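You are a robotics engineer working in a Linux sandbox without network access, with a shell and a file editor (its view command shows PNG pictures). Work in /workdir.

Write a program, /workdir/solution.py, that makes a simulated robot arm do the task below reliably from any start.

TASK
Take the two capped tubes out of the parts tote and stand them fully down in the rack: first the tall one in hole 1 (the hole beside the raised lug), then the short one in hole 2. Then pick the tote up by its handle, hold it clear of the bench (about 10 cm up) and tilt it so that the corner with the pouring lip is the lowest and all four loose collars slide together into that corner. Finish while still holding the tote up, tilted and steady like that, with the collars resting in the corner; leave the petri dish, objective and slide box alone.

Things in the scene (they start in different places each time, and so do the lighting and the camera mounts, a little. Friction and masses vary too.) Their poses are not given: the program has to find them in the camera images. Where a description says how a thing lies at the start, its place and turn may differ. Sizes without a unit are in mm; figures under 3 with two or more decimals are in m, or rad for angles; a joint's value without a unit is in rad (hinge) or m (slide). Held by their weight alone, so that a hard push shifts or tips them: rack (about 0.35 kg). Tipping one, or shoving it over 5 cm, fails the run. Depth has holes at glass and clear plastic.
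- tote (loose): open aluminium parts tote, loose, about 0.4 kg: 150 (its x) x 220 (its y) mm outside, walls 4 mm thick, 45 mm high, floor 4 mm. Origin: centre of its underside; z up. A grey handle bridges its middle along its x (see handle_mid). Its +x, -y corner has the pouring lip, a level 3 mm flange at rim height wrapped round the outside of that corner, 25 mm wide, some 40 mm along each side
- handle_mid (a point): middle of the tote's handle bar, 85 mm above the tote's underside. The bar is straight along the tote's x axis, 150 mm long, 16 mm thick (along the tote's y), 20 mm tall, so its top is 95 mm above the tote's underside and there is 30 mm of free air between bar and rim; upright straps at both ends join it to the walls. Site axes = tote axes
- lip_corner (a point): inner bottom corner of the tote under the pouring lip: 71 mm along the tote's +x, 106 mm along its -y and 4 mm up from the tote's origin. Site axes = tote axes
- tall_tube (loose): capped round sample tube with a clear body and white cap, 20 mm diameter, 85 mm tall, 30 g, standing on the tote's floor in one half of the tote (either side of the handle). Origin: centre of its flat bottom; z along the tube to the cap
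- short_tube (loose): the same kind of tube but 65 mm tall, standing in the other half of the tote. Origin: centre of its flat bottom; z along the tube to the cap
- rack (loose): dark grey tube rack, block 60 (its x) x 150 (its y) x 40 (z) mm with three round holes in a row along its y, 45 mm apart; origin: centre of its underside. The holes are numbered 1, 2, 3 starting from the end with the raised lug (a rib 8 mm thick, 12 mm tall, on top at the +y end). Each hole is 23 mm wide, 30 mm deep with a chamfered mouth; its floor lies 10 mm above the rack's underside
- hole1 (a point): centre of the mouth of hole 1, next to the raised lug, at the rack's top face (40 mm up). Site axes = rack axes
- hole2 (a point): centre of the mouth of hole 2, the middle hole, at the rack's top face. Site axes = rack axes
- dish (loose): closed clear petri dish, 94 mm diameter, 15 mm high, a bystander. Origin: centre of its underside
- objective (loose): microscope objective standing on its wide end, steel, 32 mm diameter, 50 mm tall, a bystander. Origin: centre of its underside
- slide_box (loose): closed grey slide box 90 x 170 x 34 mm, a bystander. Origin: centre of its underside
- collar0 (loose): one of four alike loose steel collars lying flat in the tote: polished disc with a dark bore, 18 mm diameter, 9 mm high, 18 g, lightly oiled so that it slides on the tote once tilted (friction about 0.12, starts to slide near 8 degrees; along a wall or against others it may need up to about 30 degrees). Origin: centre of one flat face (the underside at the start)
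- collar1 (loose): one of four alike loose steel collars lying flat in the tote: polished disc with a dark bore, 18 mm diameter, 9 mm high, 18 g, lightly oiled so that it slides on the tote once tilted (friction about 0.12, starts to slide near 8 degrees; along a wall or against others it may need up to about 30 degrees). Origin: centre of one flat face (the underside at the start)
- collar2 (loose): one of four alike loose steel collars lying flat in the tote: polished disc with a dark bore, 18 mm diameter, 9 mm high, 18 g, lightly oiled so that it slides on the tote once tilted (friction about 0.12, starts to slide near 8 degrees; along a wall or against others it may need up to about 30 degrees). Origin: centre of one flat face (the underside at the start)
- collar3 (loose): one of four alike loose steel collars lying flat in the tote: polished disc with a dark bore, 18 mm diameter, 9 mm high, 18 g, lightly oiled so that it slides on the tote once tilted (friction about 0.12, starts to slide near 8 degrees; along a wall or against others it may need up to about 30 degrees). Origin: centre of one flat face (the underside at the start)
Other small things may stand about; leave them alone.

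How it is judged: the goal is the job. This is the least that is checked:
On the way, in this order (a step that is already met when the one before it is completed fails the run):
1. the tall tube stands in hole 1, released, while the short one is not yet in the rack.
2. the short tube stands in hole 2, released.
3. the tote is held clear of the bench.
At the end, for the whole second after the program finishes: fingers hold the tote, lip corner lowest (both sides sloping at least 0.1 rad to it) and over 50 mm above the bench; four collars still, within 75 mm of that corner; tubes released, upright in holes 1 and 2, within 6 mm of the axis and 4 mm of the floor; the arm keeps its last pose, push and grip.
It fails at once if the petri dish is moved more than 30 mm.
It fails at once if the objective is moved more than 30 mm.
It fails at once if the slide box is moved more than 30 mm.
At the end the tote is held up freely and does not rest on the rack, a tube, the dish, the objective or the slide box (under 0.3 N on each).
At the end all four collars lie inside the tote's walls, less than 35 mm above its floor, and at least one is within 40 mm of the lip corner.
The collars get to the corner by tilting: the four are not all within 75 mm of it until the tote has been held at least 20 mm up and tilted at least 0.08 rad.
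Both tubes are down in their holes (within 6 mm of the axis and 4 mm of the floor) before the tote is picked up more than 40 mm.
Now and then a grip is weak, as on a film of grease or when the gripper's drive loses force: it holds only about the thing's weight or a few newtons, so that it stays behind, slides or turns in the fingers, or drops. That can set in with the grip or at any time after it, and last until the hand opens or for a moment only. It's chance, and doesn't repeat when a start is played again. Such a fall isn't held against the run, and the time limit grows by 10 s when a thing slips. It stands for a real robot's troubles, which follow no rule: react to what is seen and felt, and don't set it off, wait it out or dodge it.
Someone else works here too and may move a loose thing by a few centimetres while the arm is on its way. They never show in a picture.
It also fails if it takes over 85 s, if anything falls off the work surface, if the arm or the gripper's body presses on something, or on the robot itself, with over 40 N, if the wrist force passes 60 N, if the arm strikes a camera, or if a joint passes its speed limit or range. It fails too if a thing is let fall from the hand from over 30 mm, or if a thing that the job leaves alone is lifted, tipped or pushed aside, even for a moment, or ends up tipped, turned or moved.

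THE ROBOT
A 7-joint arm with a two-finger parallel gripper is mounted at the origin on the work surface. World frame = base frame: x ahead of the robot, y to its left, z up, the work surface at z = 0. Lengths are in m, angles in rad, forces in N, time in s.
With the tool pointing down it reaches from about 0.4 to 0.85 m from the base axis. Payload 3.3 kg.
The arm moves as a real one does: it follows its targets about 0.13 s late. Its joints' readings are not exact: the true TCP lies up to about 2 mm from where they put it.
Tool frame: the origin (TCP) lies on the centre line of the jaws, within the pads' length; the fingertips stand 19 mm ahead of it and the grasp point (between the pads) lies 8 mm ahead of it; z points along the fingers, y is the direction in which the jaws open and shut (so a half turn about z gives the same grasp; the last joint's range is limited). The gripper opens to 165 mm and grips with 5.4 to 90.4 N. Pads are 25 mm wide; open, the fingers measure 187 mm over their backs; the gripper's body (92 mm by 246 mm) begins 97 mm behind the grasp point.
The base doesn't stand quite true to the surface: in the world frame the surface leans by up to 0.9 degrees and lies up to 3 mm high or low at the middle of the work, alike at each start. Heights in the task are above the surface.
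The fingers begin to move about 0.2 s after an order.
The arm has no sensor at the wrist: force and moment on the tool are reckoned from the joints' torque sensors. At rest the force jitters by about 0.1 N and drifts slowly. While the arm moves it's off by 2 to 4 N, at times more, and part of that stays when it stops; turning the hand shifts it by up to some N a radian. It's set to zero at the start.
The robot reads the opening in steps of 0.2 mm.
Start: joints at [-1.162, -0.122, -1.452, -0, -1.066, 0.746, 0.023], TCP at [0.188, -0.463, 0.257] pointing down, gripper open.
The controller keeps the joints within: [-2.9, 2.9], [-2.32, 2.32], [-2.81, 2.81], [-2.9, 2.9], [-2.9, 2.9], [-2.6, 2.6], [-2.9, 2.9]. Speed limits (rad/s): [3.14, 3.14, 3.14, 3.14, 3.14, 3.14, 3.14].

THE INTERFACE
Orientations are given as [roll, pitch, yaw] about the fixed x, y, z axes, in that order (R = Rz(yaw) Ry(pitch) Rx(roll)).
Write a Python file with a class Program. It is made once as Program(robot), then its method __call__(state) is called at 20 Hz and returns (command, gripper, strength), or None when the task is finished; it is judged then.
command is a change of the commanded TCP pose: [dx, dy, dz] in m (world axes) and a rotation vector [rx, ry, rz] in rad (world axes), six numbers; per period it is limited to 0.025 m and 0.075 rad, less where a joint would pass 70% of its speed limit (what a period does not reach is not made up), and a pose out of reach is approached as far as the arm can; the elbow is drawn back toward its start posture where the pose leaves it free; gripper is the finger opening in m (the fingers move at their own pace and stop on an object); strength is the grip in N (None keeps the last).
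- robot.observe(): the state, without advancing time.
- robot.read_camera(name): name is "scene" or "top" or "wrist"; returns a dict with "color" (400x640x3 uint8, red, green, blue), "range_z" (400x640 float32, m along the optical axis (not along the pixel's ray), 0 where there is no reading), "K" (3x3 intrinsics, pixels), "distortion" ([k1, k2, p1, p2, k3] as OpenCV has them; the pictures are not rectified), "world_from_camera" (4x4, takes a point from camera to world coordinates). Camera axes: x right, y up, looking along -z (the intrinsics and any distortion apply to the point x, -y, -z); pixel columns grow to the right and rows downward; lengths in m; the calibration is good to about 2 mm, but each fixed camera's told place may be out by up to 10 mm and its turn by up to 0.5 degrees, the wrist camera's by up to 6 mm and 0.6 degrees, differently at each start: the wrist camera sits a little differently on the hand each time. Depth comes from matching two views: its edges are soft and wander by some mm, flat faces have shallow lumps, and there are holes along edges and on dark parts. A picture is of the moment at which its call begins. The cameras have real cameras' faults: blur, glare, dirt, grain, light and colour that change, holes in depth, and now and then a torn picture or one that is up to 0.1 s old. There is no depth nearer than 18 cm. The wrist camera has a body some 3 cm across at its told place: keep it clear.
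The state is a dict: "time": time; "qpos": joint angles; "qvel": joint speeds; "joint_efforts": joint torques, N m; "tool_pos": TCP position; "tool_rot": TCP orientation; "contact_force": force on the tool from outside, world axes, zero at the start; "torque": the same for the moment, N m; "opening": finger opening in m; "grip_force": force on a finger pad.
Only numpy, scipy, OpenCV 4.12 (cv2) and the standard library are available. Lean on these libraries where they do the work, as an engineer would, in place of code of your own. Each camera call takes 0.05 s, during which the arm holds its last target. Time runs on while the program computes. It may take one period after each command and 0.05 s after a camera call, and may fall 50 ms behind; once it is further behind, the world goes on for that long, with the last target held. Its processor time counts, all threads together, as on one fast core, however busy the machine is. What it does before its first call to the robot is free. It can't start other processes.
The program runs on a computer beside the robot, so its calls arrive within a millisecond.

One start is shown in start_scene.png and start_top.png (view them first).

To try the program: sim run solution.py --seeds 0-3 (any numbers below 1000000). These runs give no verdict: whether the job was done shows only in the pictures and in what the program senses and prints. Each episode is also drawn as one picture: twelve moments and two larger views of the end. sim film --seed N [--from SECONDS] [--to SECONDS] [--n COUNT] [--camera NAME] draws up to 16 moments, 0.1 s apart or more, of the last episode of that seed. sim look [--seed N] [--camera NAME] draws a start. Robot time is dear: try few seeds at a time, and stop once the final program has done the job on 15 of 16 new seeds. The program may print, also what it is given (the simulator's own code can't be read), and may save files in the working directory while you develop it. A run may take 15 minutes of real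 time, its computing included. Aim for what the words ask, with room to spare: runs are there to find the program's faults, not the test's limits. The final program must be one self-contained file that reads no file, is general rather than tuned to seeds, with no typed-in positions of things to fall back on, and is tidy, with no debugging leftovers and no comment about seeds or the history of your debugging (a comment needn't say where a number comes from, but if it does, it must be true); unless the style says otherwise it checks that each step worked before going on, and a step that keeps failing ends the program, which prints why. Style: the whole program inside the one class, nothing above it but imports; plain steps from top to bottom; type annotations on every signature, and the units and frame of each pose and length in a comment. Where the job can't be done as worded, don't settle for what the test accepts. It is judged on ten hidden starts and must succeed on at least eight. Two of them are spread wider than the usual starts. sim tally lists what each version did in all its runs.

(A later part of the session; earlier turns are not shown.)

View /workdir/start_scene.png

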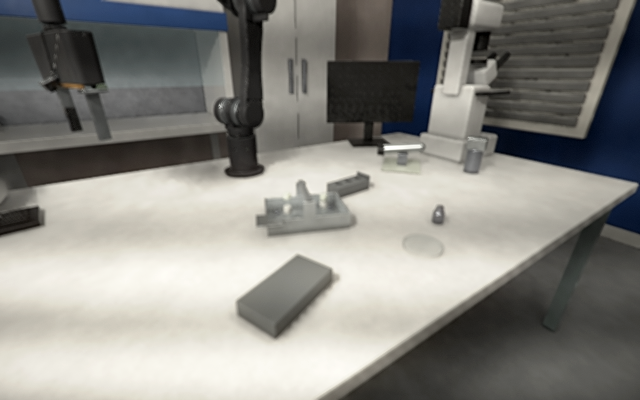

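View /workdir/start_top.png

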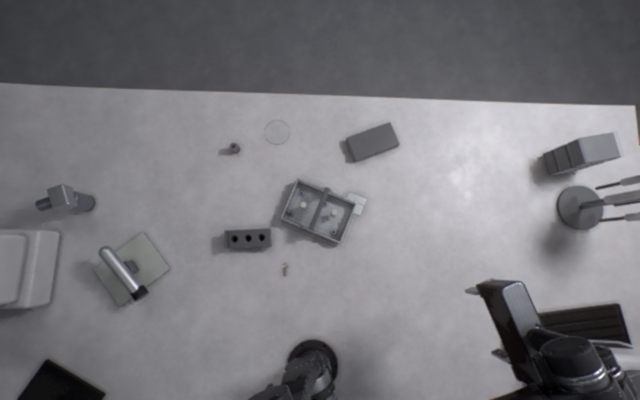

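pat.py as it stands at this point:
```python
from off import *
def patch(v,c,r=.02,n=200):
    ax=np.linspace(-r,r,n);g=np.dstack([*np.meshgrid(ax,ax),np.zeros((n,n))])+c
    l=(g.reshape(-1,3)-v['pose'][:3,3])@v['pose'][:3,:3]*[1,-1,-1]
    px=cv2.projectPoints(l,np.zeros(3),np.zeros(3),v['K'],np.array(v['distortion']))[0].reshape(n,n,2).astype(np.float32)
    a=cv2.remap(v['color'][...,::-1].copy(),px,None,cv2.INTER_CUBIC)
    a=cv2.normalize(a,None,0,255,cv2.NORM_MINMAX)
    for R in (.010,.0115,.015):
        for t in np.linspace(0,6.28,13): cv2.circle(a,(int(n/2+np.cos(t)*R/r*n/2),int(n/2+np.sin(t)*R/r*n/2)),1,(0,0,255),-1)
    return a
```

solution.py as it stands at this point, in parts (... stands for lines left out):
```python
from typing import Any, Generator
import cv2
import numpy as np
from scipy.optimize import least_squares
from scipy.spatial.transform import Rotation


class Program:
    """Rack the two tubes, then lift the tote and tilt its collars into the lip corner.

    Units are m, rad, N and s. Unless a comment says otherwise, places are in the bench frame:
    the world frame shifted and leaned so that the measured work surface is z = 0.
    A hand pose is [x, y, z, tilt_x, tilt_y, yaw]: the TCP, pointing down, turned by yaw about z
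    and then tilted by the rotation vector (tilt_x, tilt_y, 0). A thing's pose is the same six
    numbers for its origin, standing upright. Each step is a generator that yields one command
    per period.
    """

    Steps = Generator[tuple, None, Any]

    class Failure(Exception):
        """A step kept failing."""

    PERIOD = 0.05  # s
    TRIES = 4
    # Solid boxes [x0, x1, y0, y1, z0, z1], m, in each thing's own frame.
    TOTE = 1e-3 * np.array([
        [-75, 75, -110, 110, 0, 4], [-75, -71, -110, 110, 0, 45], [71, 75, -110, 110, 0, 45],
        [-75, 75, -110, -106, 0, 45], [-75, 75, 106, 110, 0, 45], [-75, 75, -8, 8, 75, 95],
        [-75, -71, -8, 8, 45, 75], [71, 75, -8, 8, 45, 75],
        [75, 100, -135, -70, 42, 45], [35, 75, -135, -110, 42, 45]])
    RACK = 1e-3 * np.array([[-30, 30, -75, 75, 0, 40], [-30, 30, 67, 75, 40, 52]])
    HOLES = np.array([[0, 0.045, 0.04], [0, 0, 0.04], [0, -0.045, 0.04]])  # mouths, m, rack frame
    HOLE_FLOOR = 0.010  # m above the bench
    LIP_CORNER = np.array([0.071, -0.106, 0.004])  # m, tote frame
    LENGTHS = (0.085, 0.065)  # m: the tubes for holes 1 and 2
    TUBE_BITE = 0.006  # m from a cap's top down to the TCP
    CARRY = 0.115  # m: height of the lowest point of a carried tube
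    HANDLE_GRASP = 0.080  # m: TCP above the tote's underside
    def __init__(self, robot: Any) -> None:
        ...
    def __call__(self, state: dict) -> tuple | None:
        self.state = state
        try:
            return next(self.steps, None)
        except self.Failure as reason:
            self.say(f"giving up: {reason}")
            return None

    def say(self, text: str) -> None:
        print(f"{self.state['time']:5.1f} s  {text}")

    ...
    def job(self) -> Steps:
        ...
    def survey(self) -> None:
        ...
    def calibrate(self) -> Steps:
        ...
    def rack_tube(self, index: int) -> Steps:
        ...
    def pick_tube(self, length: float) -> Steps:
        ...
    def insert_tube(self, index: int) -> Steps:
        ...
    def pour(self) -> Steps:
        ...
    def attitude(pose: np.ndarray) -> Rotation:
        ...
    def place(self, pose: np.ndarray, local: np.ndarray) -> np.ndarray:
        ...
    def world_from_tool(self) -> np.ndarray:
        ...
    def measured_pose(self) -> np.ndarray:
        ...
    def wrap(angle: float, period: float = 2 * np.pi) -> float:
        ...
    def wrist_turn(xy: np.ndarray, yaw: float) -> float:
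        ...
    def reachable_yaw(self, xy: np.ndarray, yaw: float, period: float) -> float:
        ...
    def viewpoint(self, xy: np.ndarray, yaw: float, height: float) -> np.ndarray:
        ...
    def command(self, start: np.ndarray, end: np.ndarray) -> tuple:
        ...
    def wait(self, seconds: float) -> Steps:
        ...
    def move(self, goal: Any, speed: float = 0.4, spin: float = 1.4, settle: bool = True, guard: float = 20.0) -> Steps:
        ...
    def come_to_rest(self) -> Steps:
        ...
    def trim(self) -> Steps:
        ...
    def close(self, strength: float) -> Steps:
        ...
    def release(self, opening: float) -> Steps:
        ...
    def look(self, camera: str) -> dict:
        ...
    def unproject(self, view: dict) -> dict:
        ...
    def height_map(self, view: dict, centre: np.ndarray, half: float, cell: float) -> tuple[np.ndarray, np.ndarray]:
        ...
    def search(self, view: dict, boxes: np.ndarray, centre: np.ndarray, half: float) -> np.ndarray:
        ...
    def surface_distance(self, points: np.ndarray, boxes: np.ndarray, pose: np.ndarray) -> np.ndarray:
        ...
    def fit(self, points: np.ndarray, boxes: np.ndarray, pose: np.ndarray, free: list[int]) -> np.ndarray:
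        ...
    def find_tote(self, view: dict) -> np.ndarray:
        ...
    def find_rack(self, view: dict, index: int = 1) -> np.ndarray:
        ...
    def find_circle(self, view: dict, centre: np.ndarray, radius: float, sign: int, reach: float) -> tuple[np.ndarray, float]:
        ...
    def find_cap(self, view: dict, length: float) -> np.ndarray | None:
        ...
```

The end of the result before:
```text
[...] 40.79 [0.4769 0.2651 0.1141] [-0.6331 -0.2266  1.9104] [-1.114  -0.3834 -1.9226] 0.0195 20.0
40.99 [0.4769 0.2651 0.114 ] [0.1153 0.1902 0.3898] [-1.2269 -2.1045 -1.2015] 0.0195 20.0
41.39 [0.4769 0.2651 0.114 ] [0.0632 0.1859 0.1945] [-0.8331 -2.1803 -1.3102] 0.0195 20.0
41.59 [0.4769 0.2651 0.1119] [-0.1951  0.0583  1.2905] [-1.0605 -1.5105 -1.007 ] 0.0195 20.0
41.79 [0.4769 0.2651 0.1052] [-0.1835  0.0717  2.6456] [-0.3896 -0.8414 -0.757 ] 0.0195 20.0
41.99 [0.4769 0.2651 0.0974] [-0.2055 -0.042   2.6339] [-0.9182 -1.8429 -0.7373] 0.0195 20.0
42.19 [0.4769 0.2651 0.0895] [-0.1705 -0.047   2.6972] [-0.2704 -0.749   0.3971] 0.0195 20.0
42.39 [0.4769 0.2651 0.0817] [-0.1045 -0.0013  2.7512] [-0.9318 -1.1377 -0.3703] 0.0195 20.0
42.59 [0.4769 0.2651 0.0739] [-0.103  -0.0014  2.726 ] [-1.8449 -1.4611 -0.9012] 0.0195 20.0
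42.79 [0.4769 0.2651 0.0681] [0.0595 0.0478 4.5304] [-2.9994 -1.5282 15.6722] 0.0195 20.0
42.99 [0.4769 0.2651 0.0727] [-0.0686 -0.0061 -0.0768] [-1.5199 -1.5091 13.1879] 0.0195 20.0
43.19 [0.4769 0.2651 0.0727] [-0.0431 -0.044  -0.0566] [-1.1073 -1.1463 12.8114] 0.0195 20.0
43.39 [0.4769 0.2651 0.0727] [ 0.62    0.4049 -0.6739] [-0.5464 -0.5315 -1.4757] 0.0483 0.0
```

```bash
cd /workdir; cp dev.py drop.py; cat >> drop.py <<'E'
Rec=Program
class Program(Rec):
    def job(s):
        s.survey(); yield from s.calibrate()
        yield from s.pick_tube(0.085)
        g=s.pose.copy(); g[:2]=0.5*(g[:2]+s.rack[:2]); g[1]+=0.03
        m=s.move(g+[0,0.03,0,0,0,0])
        for c in m:
            if np.linalg.norm(s.pose[:2]-g[:2])<0.06: s.opening=0.024
            yield c
        for h in (0.55,0.55,0.35):
            yield from s.move(s.viewpoint(g[:2],np.pi,h)); s.look('wrist')
        yield from s.pick_tube(0.065)
        s.opening=0.024
        yield from s.wait(1)
        for h in (0.55,0.35):
            yield from s.move(s.viewpoint(s.tote[:2],s.pose[5],h)); s.look('wrist')
E
sim run drop.py --seeds 1-3 | grep -v "search\|    rack\|trim\|     cap"
```

```text
seed 1: ran (31.17 s, 0.97 s of it while the program computed)
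  peaks (forces smoothed over 0.04 s; joint_speed as a share of its limit): {'wrist_N': 3.47, 'joint_speed': 0.49}
  printed:
      0.1 s  tote [ 0.405 -0.265  0.     0.     0.     5.236] rack [0.375 0.3   0.    0.    0.    0.   ]
      6.5 s  calib slopes [0.013  0.0061 0.0021 0.0016] offset [0.0027 0.0047] 0.00557612947558366 rack [0.3817 0.2822 0.0002 0.     0.     0.0126]
      8.9 s  tote [ 0.4125 -0.2739  0.0025  0.      0.      5.2152] cap [ 0.3579 -0.3031  0.0915]
     10.2 s  cap [ 0.3555 -0.3038  0.0913]
     12.9 s  closed 0.019503 19.999968856573105
     20.5 s  tote [ 0.4124 -0.2738  0.0026  0.      0.      5.2141] cap [ 0.468  -0.2493  0.0715]
     21.7 s  cap [ 0.47   -0.2497  0.0709]
     25.1 s  closed 0.019503 19.97407503426075
    data/run_215052003.pk
seed 2: ran (30.57 s, 0.97 s of it while the program computed)
  peaks (forces smoothed over 0.04 s; joint_speed as a share of its limit): {'wrist_N': 3.37, 'joint_speed': 0.61}; upsets: ['rack was moved 19 mm at 2.4 s']
  printed:
      0.1 s  tote [ 0.525  -0.09    0.      0.      0.      6.0737] rack [0.605 0.18  0.    0.    0.    0.   ]
      6.4 s  calib slopes [ 0.0142  0.0051 -0.0004 -0.005 ] offset [ 0.0045 -0.0009] 0.008092725585880407 rack [ 0.6103  0.1657 -0.0001  0.      0.     -0.0261]
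      8.4 s  tote [ 0.5185 -0.0917  0.0012  0.      0.      6.0687] cap [ 0.5342 -0.0322  0.0899]
      9.7 s  cap [ 0.5337 -0.0309  0.0898]
     12.5 s  closed 0.019503 19.98808443546295
     20.3 s  tote [ 0.5183 -0.0917  0.0017  0.      0.      6.0673] cap [ 0.5226 -0.1467  0.0706]
     21.5 s  cap [ 0.5223 -0.1477  0.0702]
     24.5 s  closed 0.019503 19.999723881483078
    data/run_215055642.pk
seed 3: ran (31.47 s, 1.02 s of it while the program computed)
  peaks (forces smoothed over 0.04 s; joint_speed as a share of its limit): {'wrist_N': 3.73, 'joint_speed': 0.5}; upsets: ['rack was moved 25 mm at 2.3 s']
  printed:
      0.1 s  tote [ 0.53   -0.165   0.      0.      0.      2.1991] rack [0.48 0.31 0.   0.   0.   0.  ]
      6.6 s  calib slopes [0.013  0.0061 0.0024 0.0044] offset [-0.      0.0006] 0.005134194062752449 rack [ 0.4666  0.3374 -0.      0.      0.     -0.0221]
      8.9 s  tote [ 0.5294 -0.1577  0.002   0.      0.      2.1963] cap [ 0.4829 -0.188   0.0911]
     10.4 s  cap [ 0.4805 -0.1885  0.0914]
     13.6 s  closed 0.019503 19.998765215277672
     21.1 s  tote [ 0.5289 -0.1577  0.0022  0.      0.      2.1929] cap [ 0.5798 -0.1415  0.0712]
     22.3 s  cap [ 0.5809 -0.1415  0.0709]
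     25.4 s  closed 0.019503 19.973190128803253
    data/run_215050329.pk
seed 1 drawn, picture: /workdir/pics/film_16_1.png
seed 2 drawn, picture: /workdir/pics/film_16_2.png
seed 3 drawn, picture: /workdir/pics/film_16_3.png
3 run
```

```bash
cd /workdir; python3 - <<'E'
from pat import *
p=prog();ims=[]
for f in ('215052003','215055642','215050329'):
    log,views=pickle.load(open(f'data/run_{f}.pk','rb'))
    print([round(v['time'],1) for v in views])
    ims.append(np.hstack([np.vstack(np.hsplit(show(load(p,views[i]),-.01,.06),2))[:,:] for i in (7,8,-1)]))
cv2.imwrite('m.png',np.vstack(ims))
E
```

View /workdir/m.png

```text
[0.1, 3.3, 6.5, 8.9, 10.2, 11.3, 16.8, 17.4, 18.7, 20.5, 21.7, 23.2, 28.5, 29.9]
[0.1, 3.3, 6.4, 8.4, 9.7, 10.8, 16.5, 17.0, 18.4, 20.3, 21.5, 22.6, 27.9, 29.3]
[0.1, 3.4, 6.6, 8.9, 10.4, 11.9, 17.5, 18.1, 19.4, 21.1, 22.3, 23.5, 28.8, 30.1]
```

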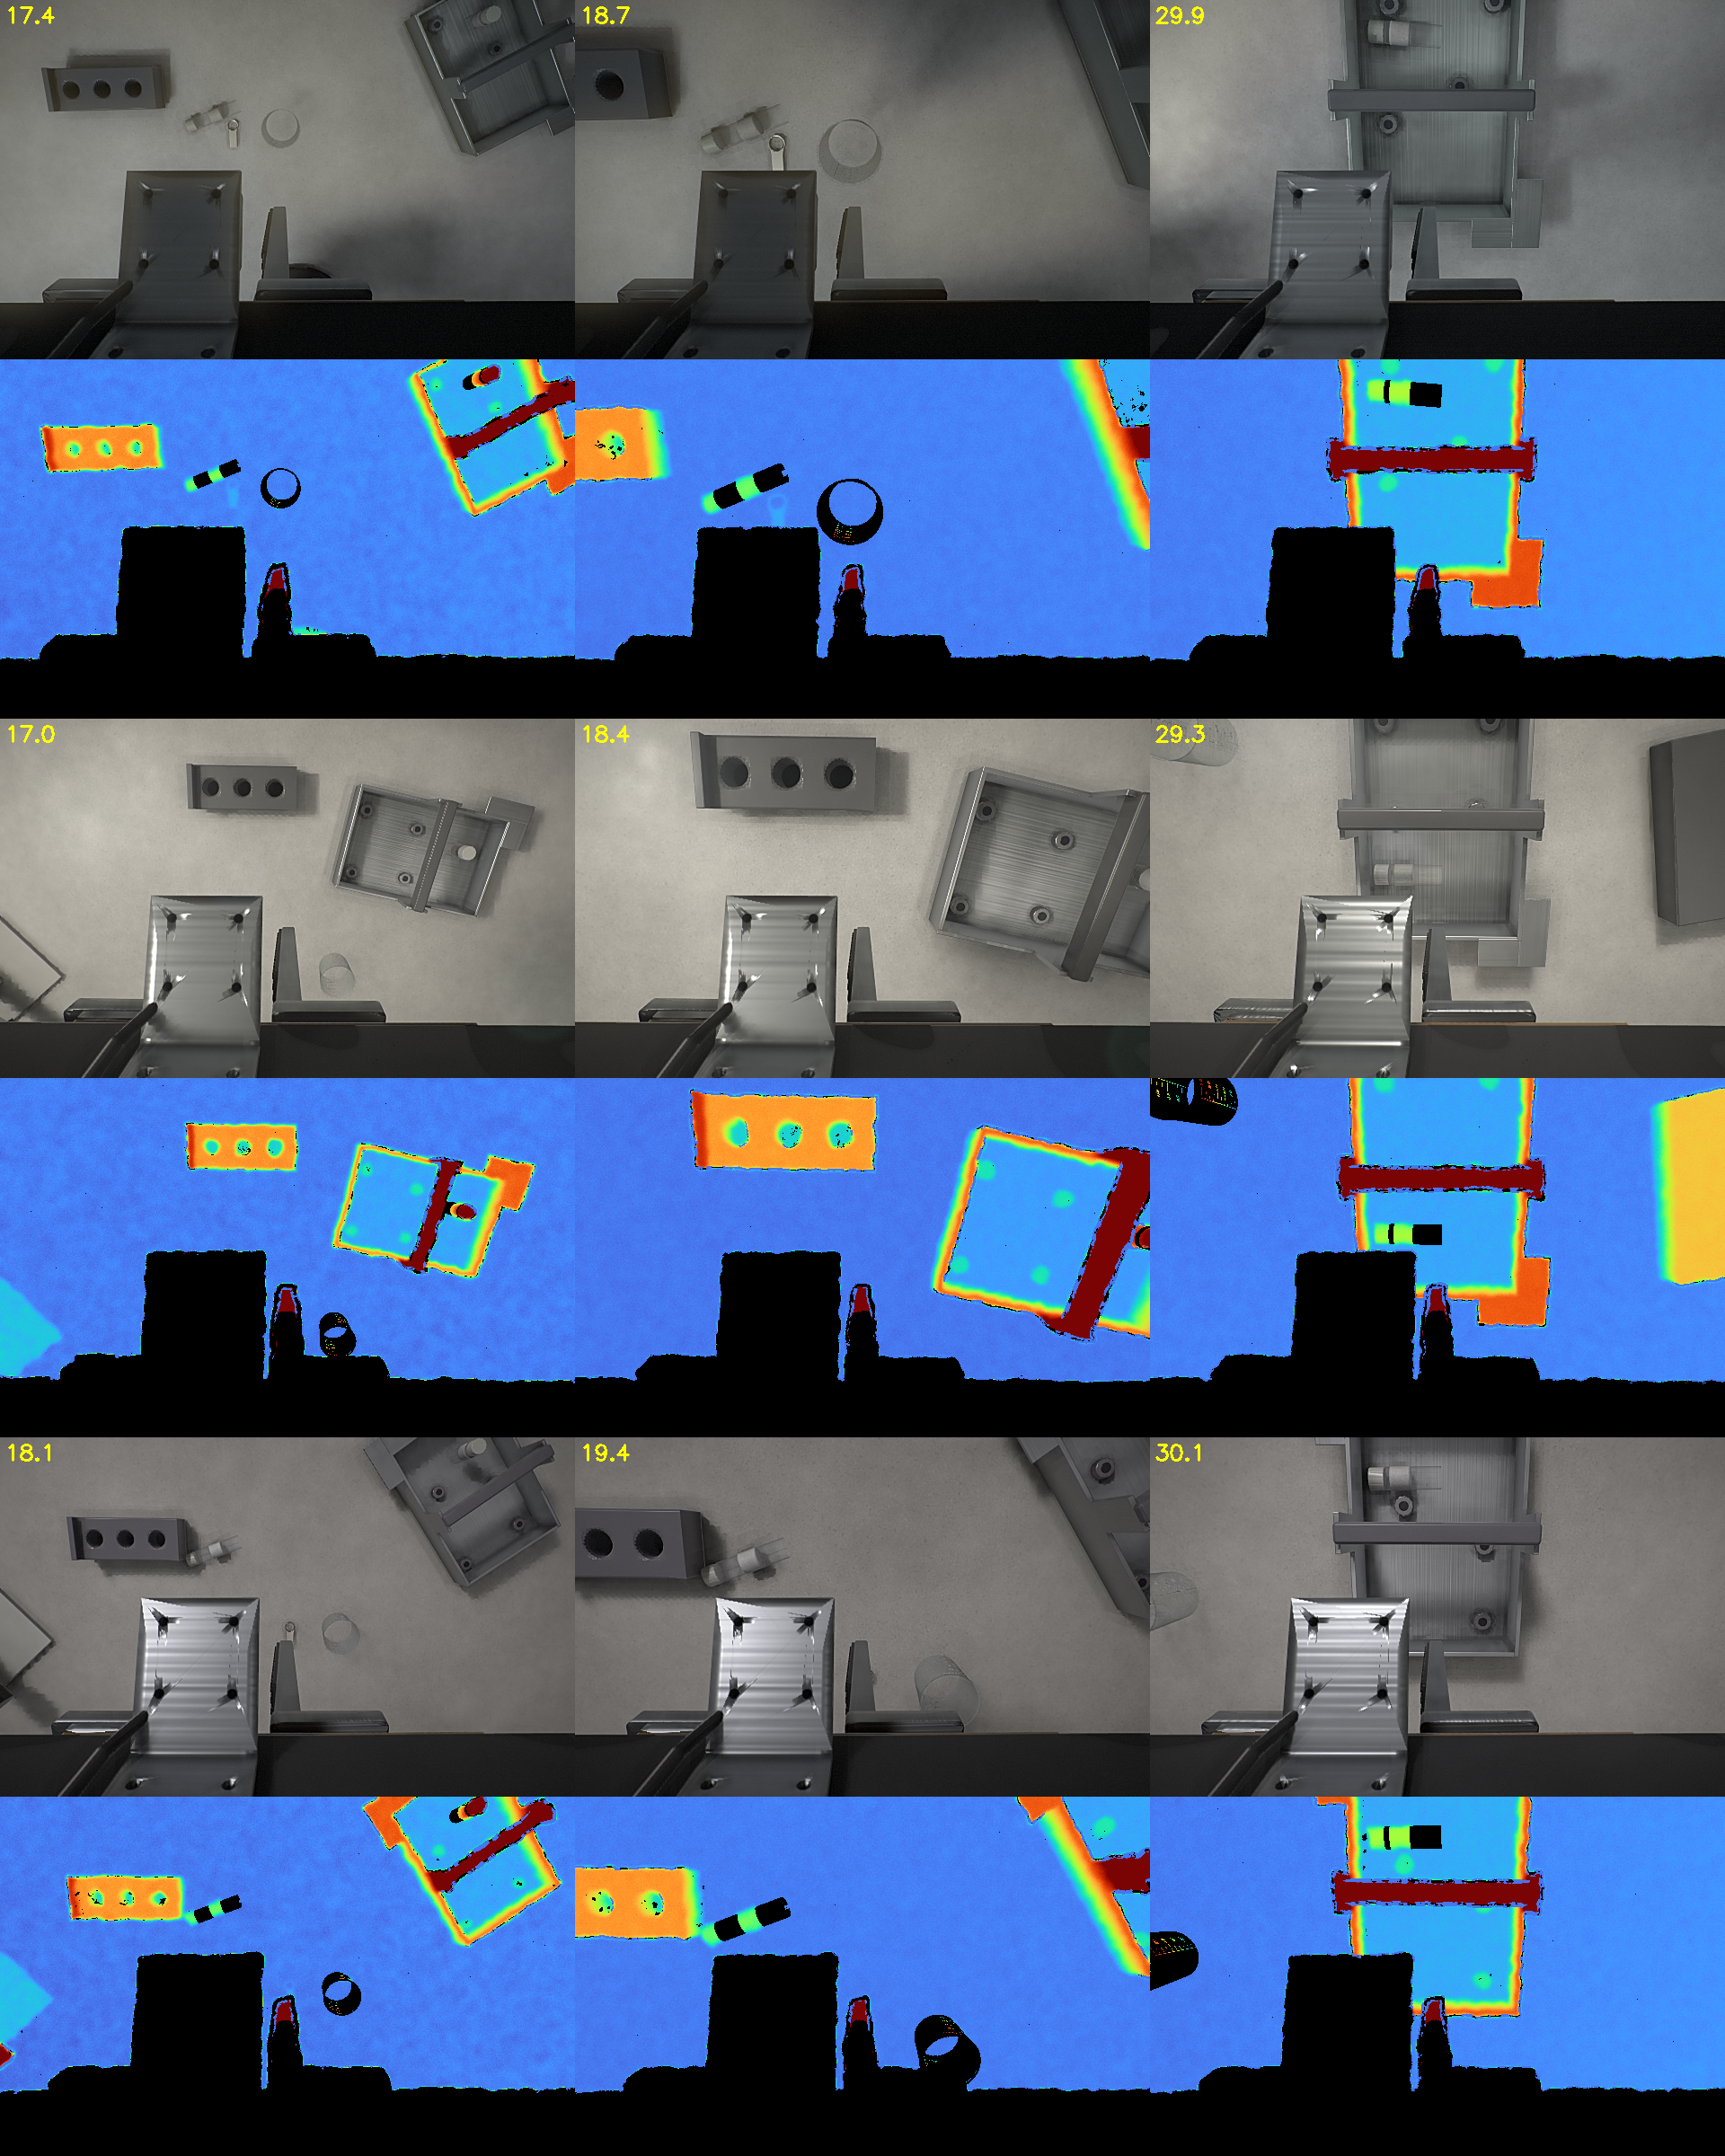

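```bash
cd /workdir; grep "    rack" out.txt | awk '{$3="";print}' | sed 's/.*colour//' | awk '{print}' | sort | awk 'NR%2==0' | head -40; grep search out.txt | awk '{print $4}' | sort -n | uniq -c | tr '\n' ' '; python3 - <<'E'
from pat import *
p=prog()
for f,i,c,z in (('215052003',8,(265,137),.01),('215052003',-1,(293,38),.016)):
    log,views=pickle.load(open(f'data/run_{f}.pk','rb'))
    v=load(p,views[i]);d=v['range_z'];r=p.rays['wrist']@v['pose'][:3,:3].T;P=v['pose'][:3,3]+r*((z-v['pose'][2,3])/r[:,2:])
    P=P.reshape(400,640,3);H=v['points'][:,2].reshape(400,640)
    if i==8: c=(190,143)
    else: c=(290,38)
    sl=np.s_[max(0,c[1]-(36 if i==8 else 20)):c[1]+(36 if i==8 else 20),c[0]-(56 if i==8 else 52):c[0]+56]
    m=(d[sl]==0)|(H[sl]>z+.002);m=cv2.morphologyEx(m.astype(np.uint8),cv2.MORPH_OPEN,np.ones((3,3)))>0
    Q=P[sl][m][:,:2];Q-=Q.mean(0);a=np.linalg.svd(Q,full_matrices=0)[2];t=Q@a[0];w=Q@a[1];g=(d[sl]==0)[m];h=H[sl][m]
    print(t.min(),t.max(),w.min(),w.max())
    for lo in np.arange(t.min(),t.max(),.003):
        k=(t>=lo)&(t<lo+.003)&(abs(w)<.007);print(round((lo-t.min())*1000),round(g[k].mean(),2),np.round(np.nanmax(np.r_[0,h[k]]),4),end=' | ')
    print()
v=load(p,views[0]);P=v['points'];P=P[(P[:,2]>.06)&(P[:,2]<.5)&(P[:,1]>.3)&(P[:,0]>0)]
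for y in np.arange(.3,.9,.05):
    k=(P[:,1]>y)&(P[:,1]<y+.05)
    if k.any(): print(y.round(2),P[k,0].min(),P[k,0].max(),P[k,2].max())
E
```

```text
 [ 0.0591 -0.8115] 0.63 lug 0 656
 [ 0.0765 -0.3576] 0.66 lug 589 0
 [ 0.1671 -0.4069] 0.82 lug 1 446
 [ 0.2871 -0.1375] 0.71 lug 0 681
 [ 0.4059 -0.015 ] 0.82 lug 0 932
 [ 0.4628 -0.4922] 0.82 lug 5 477
 [ 0.6499 -0.694 ] 0.51 lug 4 746
 [ 0.7697 -0.2167] 0.84 lug 0 924
 [ 2.5521 -3.8976] 0.12 lug 0 542
 [-0.0473 -0.3859] 0.83 lug 7 879
 [-0.0694 0.8848] 0.83 lug 0 700
 [-0.0965 -0.0806] 0.75 lug 0 468
 [-0.1763 -0.344 ] 0.74 lug 496 0
 [-0.219 0.5098] 0.82 lug 0 545
 [-0.2405 0.8544] 0.81 lug 666 0
 [-0.3125 0.1097] 0.86 lug 4 1001
 [-0.3913 0.2286] 0.85 lug 0 478
 [-0.4639 0.2766] 0.84 lug 0 623
 [-0.905 0.381] 0.84 lug 0 555
 [-1.102 -0.0999] 0.84 lug 0 598
 [-3.4569 3.8776] 0.13 lug 0 619
 [-3.8629 -2.2554] 0.14 lug 0 694
 [0.0698 0.5346] 0.82 lug 0 553
 [0.1589 0.5186] 0.83 lug 0 667
 [0.3062 0.0847] 0.86 lug 0 864
 [0.3831 0.691 ] 0.79 lug 4 873
 [0.4734 0.1782] 0.83 lug 0 578
 [0.5421 0.4133] 0.70 lug 0 775
 [0.5628 0.7288] 0.77 lug 0 422
 [0.6126 0.0155] 0.81 lug 0 641
 [0.6828 0.1976] 0.86 lug 0 570
 [0.7869 0.2544] 0.82 lug 0 982
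 [0.9188 0.3256] 0.82 lug 3 595
 [1.0911 0.5808] 0.81 lug 670 0
 [3.1635 0.2698] 0.16 lug 1 943
 [3.729 3.1863] 0.27 lug 1 283
      2 0.03      17 0.04      21 0.05      11 0.06       2 0.07       4 0.08      12 0.09       4 0.10       4 0.11       1 0.12       1 0.13       3 0.14       2 0.15       1 0.16       4 0.17       4 0.18       1 0.19       1 0.20       2 0.21       3 0.22       2 0.23       2 0.24       2 0.25       1 0.26       2 0.27       1 0.28       1 0.31       2 0.33 -0.046301629860308655 0.043562160974103176 -0.0100377580790832 0.01056083498988744
0 0.0 0.0208 | 3 0.0 0.0219 | 6 0.0 0.0218 | 9 0.0 0.0212 | 12 0.48 0.0214 | 15 1.0 0.0 | 18 1.0 0.0 | 21 1.0 0.0 | 24 1.0 0.0 | 27 1.0 0.0 | 30 1.0 0.0 | 33 1.0 0.0 | 36 0.93 0.0225 | 39 0.0 0.0219 | 42 0.0 0.0222 | 45 0.0 0.0229 | 48 0.0 0.022 | 51 0.0 0.0219 | 54 0.0 0.0217 | 57 0.78 0.0205 | 60 1.0 0.0 | 63 1.0 0.0 | 66 1.0 0.0 | 69 1.0 0.0 | 72 1.0 0.0 | 75 1.0 0.0 | 78 1.0 0.0 | 81 1.0 0.0 | 84 1.0 0.0 | 87 1.0 0.0 | 
-0.034625330415971885 0.03180670209109147 -0.01010884134507146 0.010098458424460686
0 0.0 0.0252 | 3 0.0 0.0264 | 6 0.0 0.0264 | 9 0.0 0.0267 | 12 0.24 0.0264 | 15 1.0 0.0 | 18 0.4 0.0273 | 21 0.0 0.0273 | 24 0.0 0.027 | 27 0.0 0.0272 | 30 0.0 0.0271 | 33 0.0 0.0274 | 36 0.4 0.0274 | 39 1.0 0.0 | 42 1.0 0.0 | 45 1.0 0.0 | 48 1.0 0.0 | 51 1.0 0.0 | 54 1.0 0.0 | 57 1.0 0.0 | 60 1.0 0.0 | 63 1.0 0.0 | 66 1.0 0.0 | 
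0.5 0.2195932 0.22710794 0.08099339
0.55 0.20188363 0.2846615 0.09339352
0.6 0.21712805 0.3360264 0.11081124
0.65 0.2789852 0.3622968 0.11614272
0.75 0.47863677 0.5436469 0.14980601
0.8 0.47412744 0.55438787 0.1517299
0.85 0.17563966 0.53305936 0.14380017
0.9 0.16990326 0.49541855 0.23909661
```

```bash
cd /workdir; cp solution.py v1.py; cat > solution.py <<'E'
from typing import Any, Callable, Generator

import cv2
import numpy as np
from scipy.optimize import least_squares
from scipy.spatial.transform import Rotation


class Program:
    """Rack the two tubes, then lift the tote and tilt its collars into the lip corner.

    Units are m, rad, N and s. Unless a comment says otherwise, places are in the bench frame:
    the world frame shifted and leaned so that the measured work surface is z = 0.
    A pose is [x, y, z, tilt_x, tilt_y, yaw]: a thing's origin with its z up, or the TCP with the
    fingers down, turned by yaw about z and then tilted by the rotation vector (tilt_x, tilt_y, 0).
    A view is a camera's picture with what unproject() adds to it.
    Each step is a generator that yields one command per period.
    """

    Steps = Generator[tuple, None, Any]

    class Failure(Exception):
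        """A step kept failing."""

    PERIOD = 0.05  # s
    TRIES = 5

    # Shapes are solid boxes [x0, x1, y0, y1, z0, z1], m, in each thing's own frame.
    TOTE = 1e-3 * np.array([
        [-75, 75, -110, 110, 0, 4],  # floor
        [-75, -71, -110, 110, 0, 45], [71, 75, -110, 110, 0, 45],  # long walls
        [-75, 75, -110, -106, 0, 45], [-75, 75, 106, 110, 0, 45],  # end walls
        [-75, 75, -8, 8, 75, 95], [-75, -71, -8, 8, 45, 75], [71, 75, -8, 8, 45, 75],  # handle
        [75, 100, -135, -70, 42, 45], [35, 75, -135, -110, 42, 45]])  # lip
    RACK = 1e-3 * np.array([[-30, 30, -75, 75, 0, 40], [-30, 30, 67, 75, 40, 52]])
    HAND = 1e-3 * np.array([  # from the TCP, z toward the wrist, with the jaws LYING_GAP apart
        [-13, 13, 18, 29, -19, 89], [-13, 13, -29, -18, -19, 89],  # fingers
        [-58, 58, -123, 123, 89, 200], [-95, 95, -40, 40, 170, 210]])  # body, camera either side
    HOLES = np.array([[0, 0.045, 0.01], [0, 0, 0.01]])  # floors of holes 1 and 2, m, rack frame
    LIP_CORNER = np.array([0.071, -0.106, 0.004])  # m, tote frame
    TUBES = ("tall tube", "short tube")  # for holes 1 and 2
    LENGTHS = (0.085, 0.065)  # m

    HOVER = 0.135  # m: TCP height at which the fingertips clear the handle and the tubes
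    CARRY = 0.12  # m: height of the bottom of a carried tube
    TUBE_BITE = 0.006  # m from a cap's top down to the TCP
    TUBE_GAP = 0.046  # m: jaw opening round a standing tube
    LYING_GAP = 0.036  # m: jaw opening round a lying tube
    TUBE_GRIP = 20.0  # N
    HANDLE_GRASP = 0.073  # m: TCP above the tote's underside
    HANDLE_GAP = 0.08  # m: jaw opening round the handle
    HANDLE_GRIP = 80.0  # N
    TOTE_LIFT = 0.1  # m: lip corner above the bench
    POUR_TILT = 0.58  # rad

    def __init__(self, robot: Any) -> None:
        self.robot = robot
        self.state = robot.observe()
        self.bench_from_world = np.eye(4)
        self.mount_fix = np.eye(4)  # takes the told wrist camera pose to the true one, tool frame
        self.camera_offset = np.zeros(3)  # wrist camera from the TCP, m, tool frame
        self.rays: dict[str, np.ndarray] = {}  # each pixel's point at 1 m depth, camera frame
        self.pose = np.array([0, 0, 0, 0, 0, self.state["tool_rot"][2]])
        self.pose = self.measured_pose()  # commanded hand pose
        self.opening = self.state["opening"]  # commanded, m
        self.strength = self.TUBE_GRIP  # commanded, N
        self.rests = 0  # times the arm has come to rest
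        self.tote, self.rack = np.zeros(6), np.zeros(6)  # poses, set from the pictures
        self.overview: dict = {}  # the top camera's view of the start
        self.steps = self.job()

    def __call__(self, state: dict) -> tuple | None:
        self.state = state
        try:
            if abs(state["contact_force"][2]) > 45:
                raise self.Failure("the hand pressed on something too hard")
            return next(self.steps, None)
        except self.Failure as reason:
            self.say(f"giving up: {reason}")
            return None

    def say(self, text: str) -> None:
        """Print a line with the time."""
        print(f"{self.state['time']:5.1f} s  {text}")

    # ------------------------------------------------------------------ the job

    def job(self) -> Steps:
        """The whole task."""
        self.survey()
        yield from self.calibrate()
        yield from self.rack_tube(0)
        yield from self.rack_tube(1)
        yield from self.pour()

    def survey(self) -> None:
        """Find the tote and the rack roughly with the top camera."""
        wrist = self.look("wrist")
        self.camera_offset = (np.linalg.inv(wrist["hand"]) @ wrist["world_from_camera"])[:3, 3]
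        ahead, within = np.array([0.5, 0.0]), 0.55  # m: a square that covers the arm's reach
        for _ in range(self.TRIES):
            self.overview = self.look("top")
            tote = self.search(self.overview, self.TOTE, ahead, within)
            rack = self.search(self.overview, self.RACK, ahead, within)
            if tote is not None and rack is not None:
                self.tote, self.rack = tote, rack
                return
        raise self.Failure("the top camera doesn't show both the tote and the rack")

    def calibrate(self) -> Steps:
        """Measure the wrist camera's mount and the bench's lean from three looks at hole 2.

        Each look reads the true value plus the mount's error turned with the hand. Two looks fix
        both; the third tells whether the rack stayed put meanwhile.
        """
        self.opening = self.TUBE_GAP
        for _ in range(self.TRIES):
            first = self.nearest_yaw(self.rack[:2], self.rack[5] + np.pi / 2, np.pi)
            quarter = np.copysign(np.pi / 2, self.wrist_turn(self.rack[:2], first))
            views = []
            for count in range(3):
                views.append((yield from self.inspect_rack(1, first + count * quarter, 0.35)))
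            system = np.vstack([np.hstack([np.eye(2), view["hand"][:2, :2]]) for view in views])
            slopes = np.linalg.lstsq(system, np.concatenate([view["plane"][:2] for view in views]))[0]
            self.bench_from_world = self.transform([-slopes[1], slopes[0], 0]) @ self.bench_from_world
            self.mount_fix = self.transform([slopes[3], -slopes[2], 0]) @ self.mount_fix
            views = [self.unproject(view) for view in views]
            places = np.concatenate([self.find_rack(view, 1)[:2] for view in views])
            solved = np.linalg.lstsq(system, places)[0]
            self.bench_from_world[2, 3] -= np.mean([view["plane"] @ [*solved[:2], 1] for view in views])
            self.pose = self.measured_pose()
            misfit = np.abs(system @ solved - places).max()
            self.say(f"DBG calib slopes {slopes} solved {solved} misfit {misfit:.4f}")
            if misfit < 0.002:
                self.rack[:3] = [*solved[:2], 0]
                self.mount_fix[:2, 3] -= solved[2:]
                return
            self.say("the looks at the rack disagree; calibrating again")
        raise self.Failure("the wrist camera could not be calibrated on the rack")

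    def rack_tube(self, index: int) -> Steps:
        """Bring tube number index into its hole, from wherever it is after any slip."""
        cap = yield from self.cap_in_tote(index)
        for _ in range(self.TRIES):
            if cap is None:
                cap = yield from self.recover_tube(index)
            if cap is None:
                continue
            cap, drop = yield from self.pick_tube(index, cap)
            if drop is None:
                continue
            cap = yield from self.insert_tube(index, drop)
            if cap is not None and self.seated(index, cap):
                self.say(f"the {self.TUBES[index]} stands in hole {index + 1}")
                return
        raise self.Failure(f"the {self.TUBES[index]} could not be stood in hole {index + 1}")

    def pour(self) -> Steps:
        """Lift the tote and tilt it until the collars rest in the lip corner; regrip after a slip."""
        for _ in range(self.TRIES):
            if not (yield from self.grip_handle()):
                continue
            grasp = self.pose.copy()
            if (yield from self.lift_and_tilt(grasp)):
                return
            self.say("the tote slipped; putting it down to grip it again")
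            yield from self.put_tote_down(grasp)
        raise self.Failure("the tote could not be held up by its handle")

    # ------------------------------------------------------------------ tubes

    def cap_in_tote(self, index: int) -> Steps:
        """Look into the tote; return the middle of the top of the tube's cap (m), or None."""
        yaw = self.nearest_yaw(self.tote[:2], self.tote[5] + np.pi / 2, np.pi)
        return self.find_cap((yield from self.inspect_tote(yaw, 0.43)), index)

    def pick_tube(self, index: int, cap: np.ndarray) -> Steps:
        """Lift the standing tube whose cap was seen at cap (m).

        Returns where its cap stood (m; None if unknown), and how far its bottom hangs below the
        TCP (m; None if it isn't held).
        """
        by_rack = np.linalg.norm(cap[:2] - self.rack[:2]) < 0.085
        yaw = self.nearest_yaw(cap[:2], (self.rack if by_rack else self.tote)[5] + np.pi / 2, np.pi)
        self.opening = self.TUBE_GAP
        yield from self.move(self.viewpoint(cap[:2], yaw, max(0.335, cap[2] + 0.235)))
        seen = self.find_cap(self.look("wrist"), index)
        if seen is None or np.linalg.norm(seen - cap) > 0.02:
            self.say(f"the {self.TUBES[index]} is not where it was")
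            return seen, None
        cap, above = seen, max(self.HOVER, seen[2] + 0.04)
        yield from self.move([*cap[:2], above, 0, 0, yaw], rest=False)
        yield from self.line_up()
        yield from self.lower(cap[2] - self.TUBE_BITE, 0.1)
        grasp = self.measured_pose()[2]
        drop = grasp - (cap[2] - self.LENGTHS[index])
        if grasp < cap[2] + 0.005 and (yield from self.grip(self.TUBE_GRIP, 0.02)):
            if (yield from self.move(self.at_height(self.CARRY + drop), 0.2, rest=False, stop=self.grip_weak)):
                return cap, drop
            if not self.grip_lost():
                yield from self.lower(grasp, 0.15)
        self.say(f"the grip on the {self.TUBES[index]} failed")
        yield from self.release(self.TUBE_GAP)
        yield from self.move(self.at_height(above), rest=False)
        return cap, None

    def insert_tube(self, index: int, drop: float) -> Steps:
        """Stand the held tube, whose bottom is drop (m) below the TCP, in its hole.

        Returns where its cap is seen afterwards (m), or None if the tube was lost.
        """
        # A tube that turned in the fingers misses along the tool's x, so later tries shift that way.
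        for shift in (0, 0, 0.004, -0.004, 0.008, -0.008):  # m
            hole = self.place(self.rack, self.HOLES[index])
            yaw = self.nearest_yaw(hole[:2], self.rack[5] + np.pi / 2, np.pi)
            height = self.CARRY + drop - self.camera_offset[2]
            if (yield from self.inspect_rack(index, yaw, height, self.grip_lost)) is None:
                break
            hole = self.place(self.rack, self.HOLES[index])
            aim = hole[:2] + shift * np.array([np.cos(yaw), np.sin(yaw)])
            if not (yield from self.move([*aim, self.pose[2], 0, 0, yaw], rest=False, stop=self.grip_lost)):
                break
            yield from self.lower(drop + 0.062, 0.2, rest=False)
            yield from self.line_up()
            if self.grip_lost():
                break
            yield from self.lower(drop + hole[2] - 0.002, 0.05)
            self.say(f"DBG bottom {self.measured_pose()[2] - drop:.4f} hole {hole} force {self.state['contact_force']}")
            if self.measured_pose()[2] - drop < hole[2] + 0.024:
                yield from self.release(self.TUBE_GAP)
                yield from self.move(self.at_height(self.HOVER), rest=False)
                return self.find_cap((yield from self.inspect_rack(index, yaw, 0.35)), index)
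            self.say(f"the {self.TUBES[index]} met the top of the rack")
            yield from self.move(self.at_height(self.CARRY + drop), 0.2, rest=False)
        else:
            raise self.Failure(f"the {self.TUBES[index]} doesn't go into hole {index + 1}")
        self.say(f"the {self.TUBES[index]} slipped out of the hand")
        self.opening = self.TUBE_GAP
        return None

    def seated(self, index: int, cap: np.ndarray) -> bool:
        """Whether a tube with its cap's top at cap (m) stands on the floor of its hole."""
        error = cap - self.place(self.rack, self.HOLES[index] + [0, 0, self.LENGTHS[index]])
        self.say(f"DBG seated {error * 1000}")
        return np.linalg.norm(error[:2]) < 0.012 and abs(error[2]) < 0.003

    def recover_tube(self, index: int) -> Steps:
        """Find a lost tube round the hand's place and stand it up if it lies; return its cap (m) or None."""
        self.opening = self.TUBE_GAP
        yield from self.move(self.at_height(max(self.pose[2], self.HOVER)), rest=False)
        start, yaw = self.pose[:2].copy(), self.pose[5]
        along = np.array([np.cos(yaw), np.sin(yaw)])
        spots = [start, start + 0.18 * along, start - 0.18 * along, self.rack[:2], self.tote[:2]]
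        for spot in spots:
            spot = spot * np.clip(np.linalg.norm(spot), 0.4, 0.75) / np.linalg.norm(spot)
            yield from self.move(self.viewpoint(spot, self.nearest_yaw(spot, yaw, np.pi), 0.52))
            view = self.look("wrist")
            cap = self.find_cap(view, index)
            if cap is not None:
                return cap
            tube = self.find_lying(view, index, spot, 0.4)
            if tube is not None:
                self.say(f"the {self.TUBES[index]} lies on its side; standing it up")
                spot = self.clear_spot(view, tube)
                if (yield from self.pick_lying(index, tube, spot)):
                    return (yield from self.stand_up(index, spot))
                return None
        raise self.Failure(f"the {self.TUBES[index]} is nowhere to be seen")

    def pick_lying(self, index: int, tube: np.ndarray, spot: np.ndarray) -> Steps:
        """Lay the tube at pose tube (see find_lying) on the bench at spot (m); return whether it is there.

        The hand stays on it, with the jaws open and the tool's x along the tube.
        """
        yaw = self.nearest_yaw(tube[:2], tube[5], np.pi)
        self.opening = self.LYING_GAP
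        yield from self.move(self.viewpoint(tube[:2], yaw, 0.335))
        view = self.look("wrist")
        tube = self.find_lying(view, index, tube[:2], 0.06)
        if tube is None:
            return False
        yaw += self.wrap(tube[5] - yaw, np.pi)
        others = self.clutter(view, tube, tube[2] - 0.005)
        offsets = np.array([0, 0.01, -0.01, 0.02, -0.02])  # m from the tube's middle toward its cap
        grasps = [np.array([*self.place(tube, [offset, 0, 0.012]), 0, 0, yaw]) for offset in offsets]
        rooms = [min(self.surface_distance(others, self.HAND, grasp).min(initial=1), 0.006) for grasp in grasps]
        best = int(np.argmax(rooms))
        self.say(f"DBG lying {tube} rooms {np.array(rooms)} spot {spot}")
        yield from self.move([*grasps[best][:2], self.HOVER, 0, 0, yaw], rest=False)
        yield from self.lower(tube[2] + 0.04, 0.15, rest=False)
        yield from self.touch_down(tube[2])
        held = yield from self.grip(self.TUBE_GRIP, 0.02)
        if held:
            yield from self.move(self.at_height(self.HOVER + 0.01), 0.2, rest=False)
            held = yield from self.move([*spot, self.pose[2], 0, 0, self.across_yaw(spot, tube[5], yaw)],
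                                        rest=False, stop=self.grip_lost)
        if not held:
            yield from self.release(self.LYING_GAP)
            return False
        heading = tube[5] + self.pose[5] - yaw
        yield from self.lower(0.045, 0.2, rest=False)
        yield from self.touch_down(0.01)
        yield from self.release(0.03)
        self.lying = np.array([*self.pose[:2], 0.01, 0, 0, heading])
        self.lying[:3] = self.place(self.lying, [-offsets[best], 0, 0])
        return True

    # ------------------------------------------------------------------ tote

    def grip_handle(self) -> Steps:
        """Close the fingers on the middle of the handle; return whether they hold it."""
        self.opening = self.HANDLE_GAP
        # With the camera on the lip's side the corner stays in sight; the wrist's range may forbid that.
        yaw = self.tote[5] + np.pi
        yaw += self.wrist_turn(self.tote[:2], yaw) - self.wrap(self.wrist_turn(self.tote[:2], yaw))
        if not -2.7 < self.wrist_turn(self.tote[:2], yaw) < 2.5:
            yaw += np.copysign(np.pi, self.wrist_turn(self.tote[:2], yaw))
        yield from self.inspect_tote(yaw, 0.38)
        for _ in range(self.TRIES):
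            yaw += self.wrap(self.tote[5] - yaw, np.pi)
            yield from self.move([*self.tote[:2], self.HOVER, 0, 0, yaw])
            self.tote = self.find_tote(self.look("wrist"))
            if np.linalg.norm(self.tote[:2] - self.pose[:2]) < 0.006 and abs(self.wrap(self.tote[5] - yaw, np.pi)) < 0.05:
                break
        yield from self.lower(self.tote[2] + self.HANDLE_GRASP, 0.1)
        if self.pose[2] < self.tote[2] + self.HANDLE_GRASP + 0.003 and (yield from self.grip(self.HANDLE_GRIP, 0.016)):
            return True
        self.say("the grip on the handle failed")
        yield from self.release(self.HANDLE_GAP)
        yield from self.move(self.at_height(self.HOVER), rest=False)
        return False

    def lift_and_tilt(self, grasp: np.ndarray) -> Steps:
        """Raise and tilt the tote gripped at hand pose grasp; return False as soon as it slips."""
        if not (yield from self.move(self.at_height(grasp[2] + self.TOTE_LIFT), 0.1, stop=self.grip_weak)):
            return False
        if self.held_tote(self.look("wrist"), grasp) is None:
            return False
        # After the first try, rocking to either side frees a collar that sticks along a wall.
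        for swings in ((0,), (-0.5, 0.5, 0), (-0.7, 0.7, 0)):  # rad
            for swing in swings:
                goal = self.pouring_pose(grasp, swing)
                if not (yield from self.move(goal, 0.1, 0.35, stop=self.grip_weak)):
                    return False
            yield from self.wait(0.7)
            view = self.look("wrist")
            tote = self.held_tote(view, grasp)
            if tote is None or self.grip_weak():
                return False
            collars = self.find_collars(view, tote)
            distances = np.linalg.norm(collars - self.LIP_CORNER[:2], axis=1)
            corner_in_sight = np.cos(grasp[5] - self.tote[5]) < 0
            self.say(f"DBG collars {distances} {self.state['qpos']}")
            if (distances < 0.073).all() and (len(collars) >= 4 or not corner_in_sight):
                self.say(f"the tote is up and tilted: {len(collars)} collars seen in the corner, none elsewhere")
                return True
        raise self.Failure("the four collars are not all in the lip corner")

    def pouring_pose(self, grasp: np.ndarray, swing: float) -> np.ndarray:
        """The hand pose that slopes the tote, gripped at pose grasp, swing (rad) to one side of its lip corner."""
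        downhill = self.tote[5] - np.pi / 4 + swing
        pose = grasp.copy()
        pose[3:5] = self.POUR_TILT * np.array([-np.sin(downhill), np.cos(downhill)])
        pose[2] += self.TOTE_LIFT - self.place(self.carried_tote(grasp, pose), self.LIP_CORNER)[2]
        return pose

    def carried_tote(self, grasp: np.ndarray, hand: np.ndarray) -> np.ndarray:
        """The tote's pose if it has followed the hand from pose grasp to pose hand."""
        origin = self.place(hand, self.attitude(grasp).inv().apply(self.tote[:3] - grasp[:3]))
        return np.array([*origin, *hand[3:5], self.tote[5] + hand[5] - grasp[5]])

    def held_tote(self, view: dict, grasp: np.ndarray) -> np.ndarray | None:
        """The pose of the tote in the air, or None if it has shifted since it was gripped at pose grasp."""
        expected = self.carried_tote(grasp, self.measured_pose())
        local = self.to_local(expected, view["points"][::7])
        near = (np.abs(local[:, :2]) < [0.11, 0.145]).all(1) & (local[:, 2] > -0.03) & (local[:, 2] < 0.05)
        points = view["points"][::7][near & (view["points"][::7, 2] > 0.06)]
        if len(points) < 1000:
            return None
        tote = self.fit(points, self.TOTE, expected, [0, 1, 2, 3, 4, 5])
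        share = np.mean(np.abs(self.surface_distance(points, self.TOTE, tote)) < 0.004)
        corners = self.LIP_CORNER * [[1, 1, 1], [1, -1, 1], [-1, 1, 1], [-1, -1, 1]]
        shift = np.linalg.norm(self.place(tote, corners) - self.place(expected, corners), axis=1).max()
        self.say(f"DBG held {len(points)} share {share:.2f} shift {shift:.4f} {(tote - expected) * 1000}")
        return tote if share > 0.7 and shift < 0.01 else None

    def put_tote_down(self, grasp: np.ndarray) -> Steps:
        """Set the tote back where it was gripped, at hand pose grasp, and let go."""
        if not self.grip_lost():
            level = grasp.copy()
            level[2] = min(self.pose[2], grasp[2] + 0.045)
            yield from self.move(level, 0.2, 1.0, rest=False, stop=self.grip_lost)
        if not self.grip_lost():
            yield from self.lower(grasp[2], 0.08, force=12.0)
        yield from self.release(self.HANDLE_GAP)
        yield from self.move(self.at_height(max(self.pose[2], self.HOVER)), rest=False)
        yield from self.inspect_tote(grasp[5], 0.43)
E
echo
```

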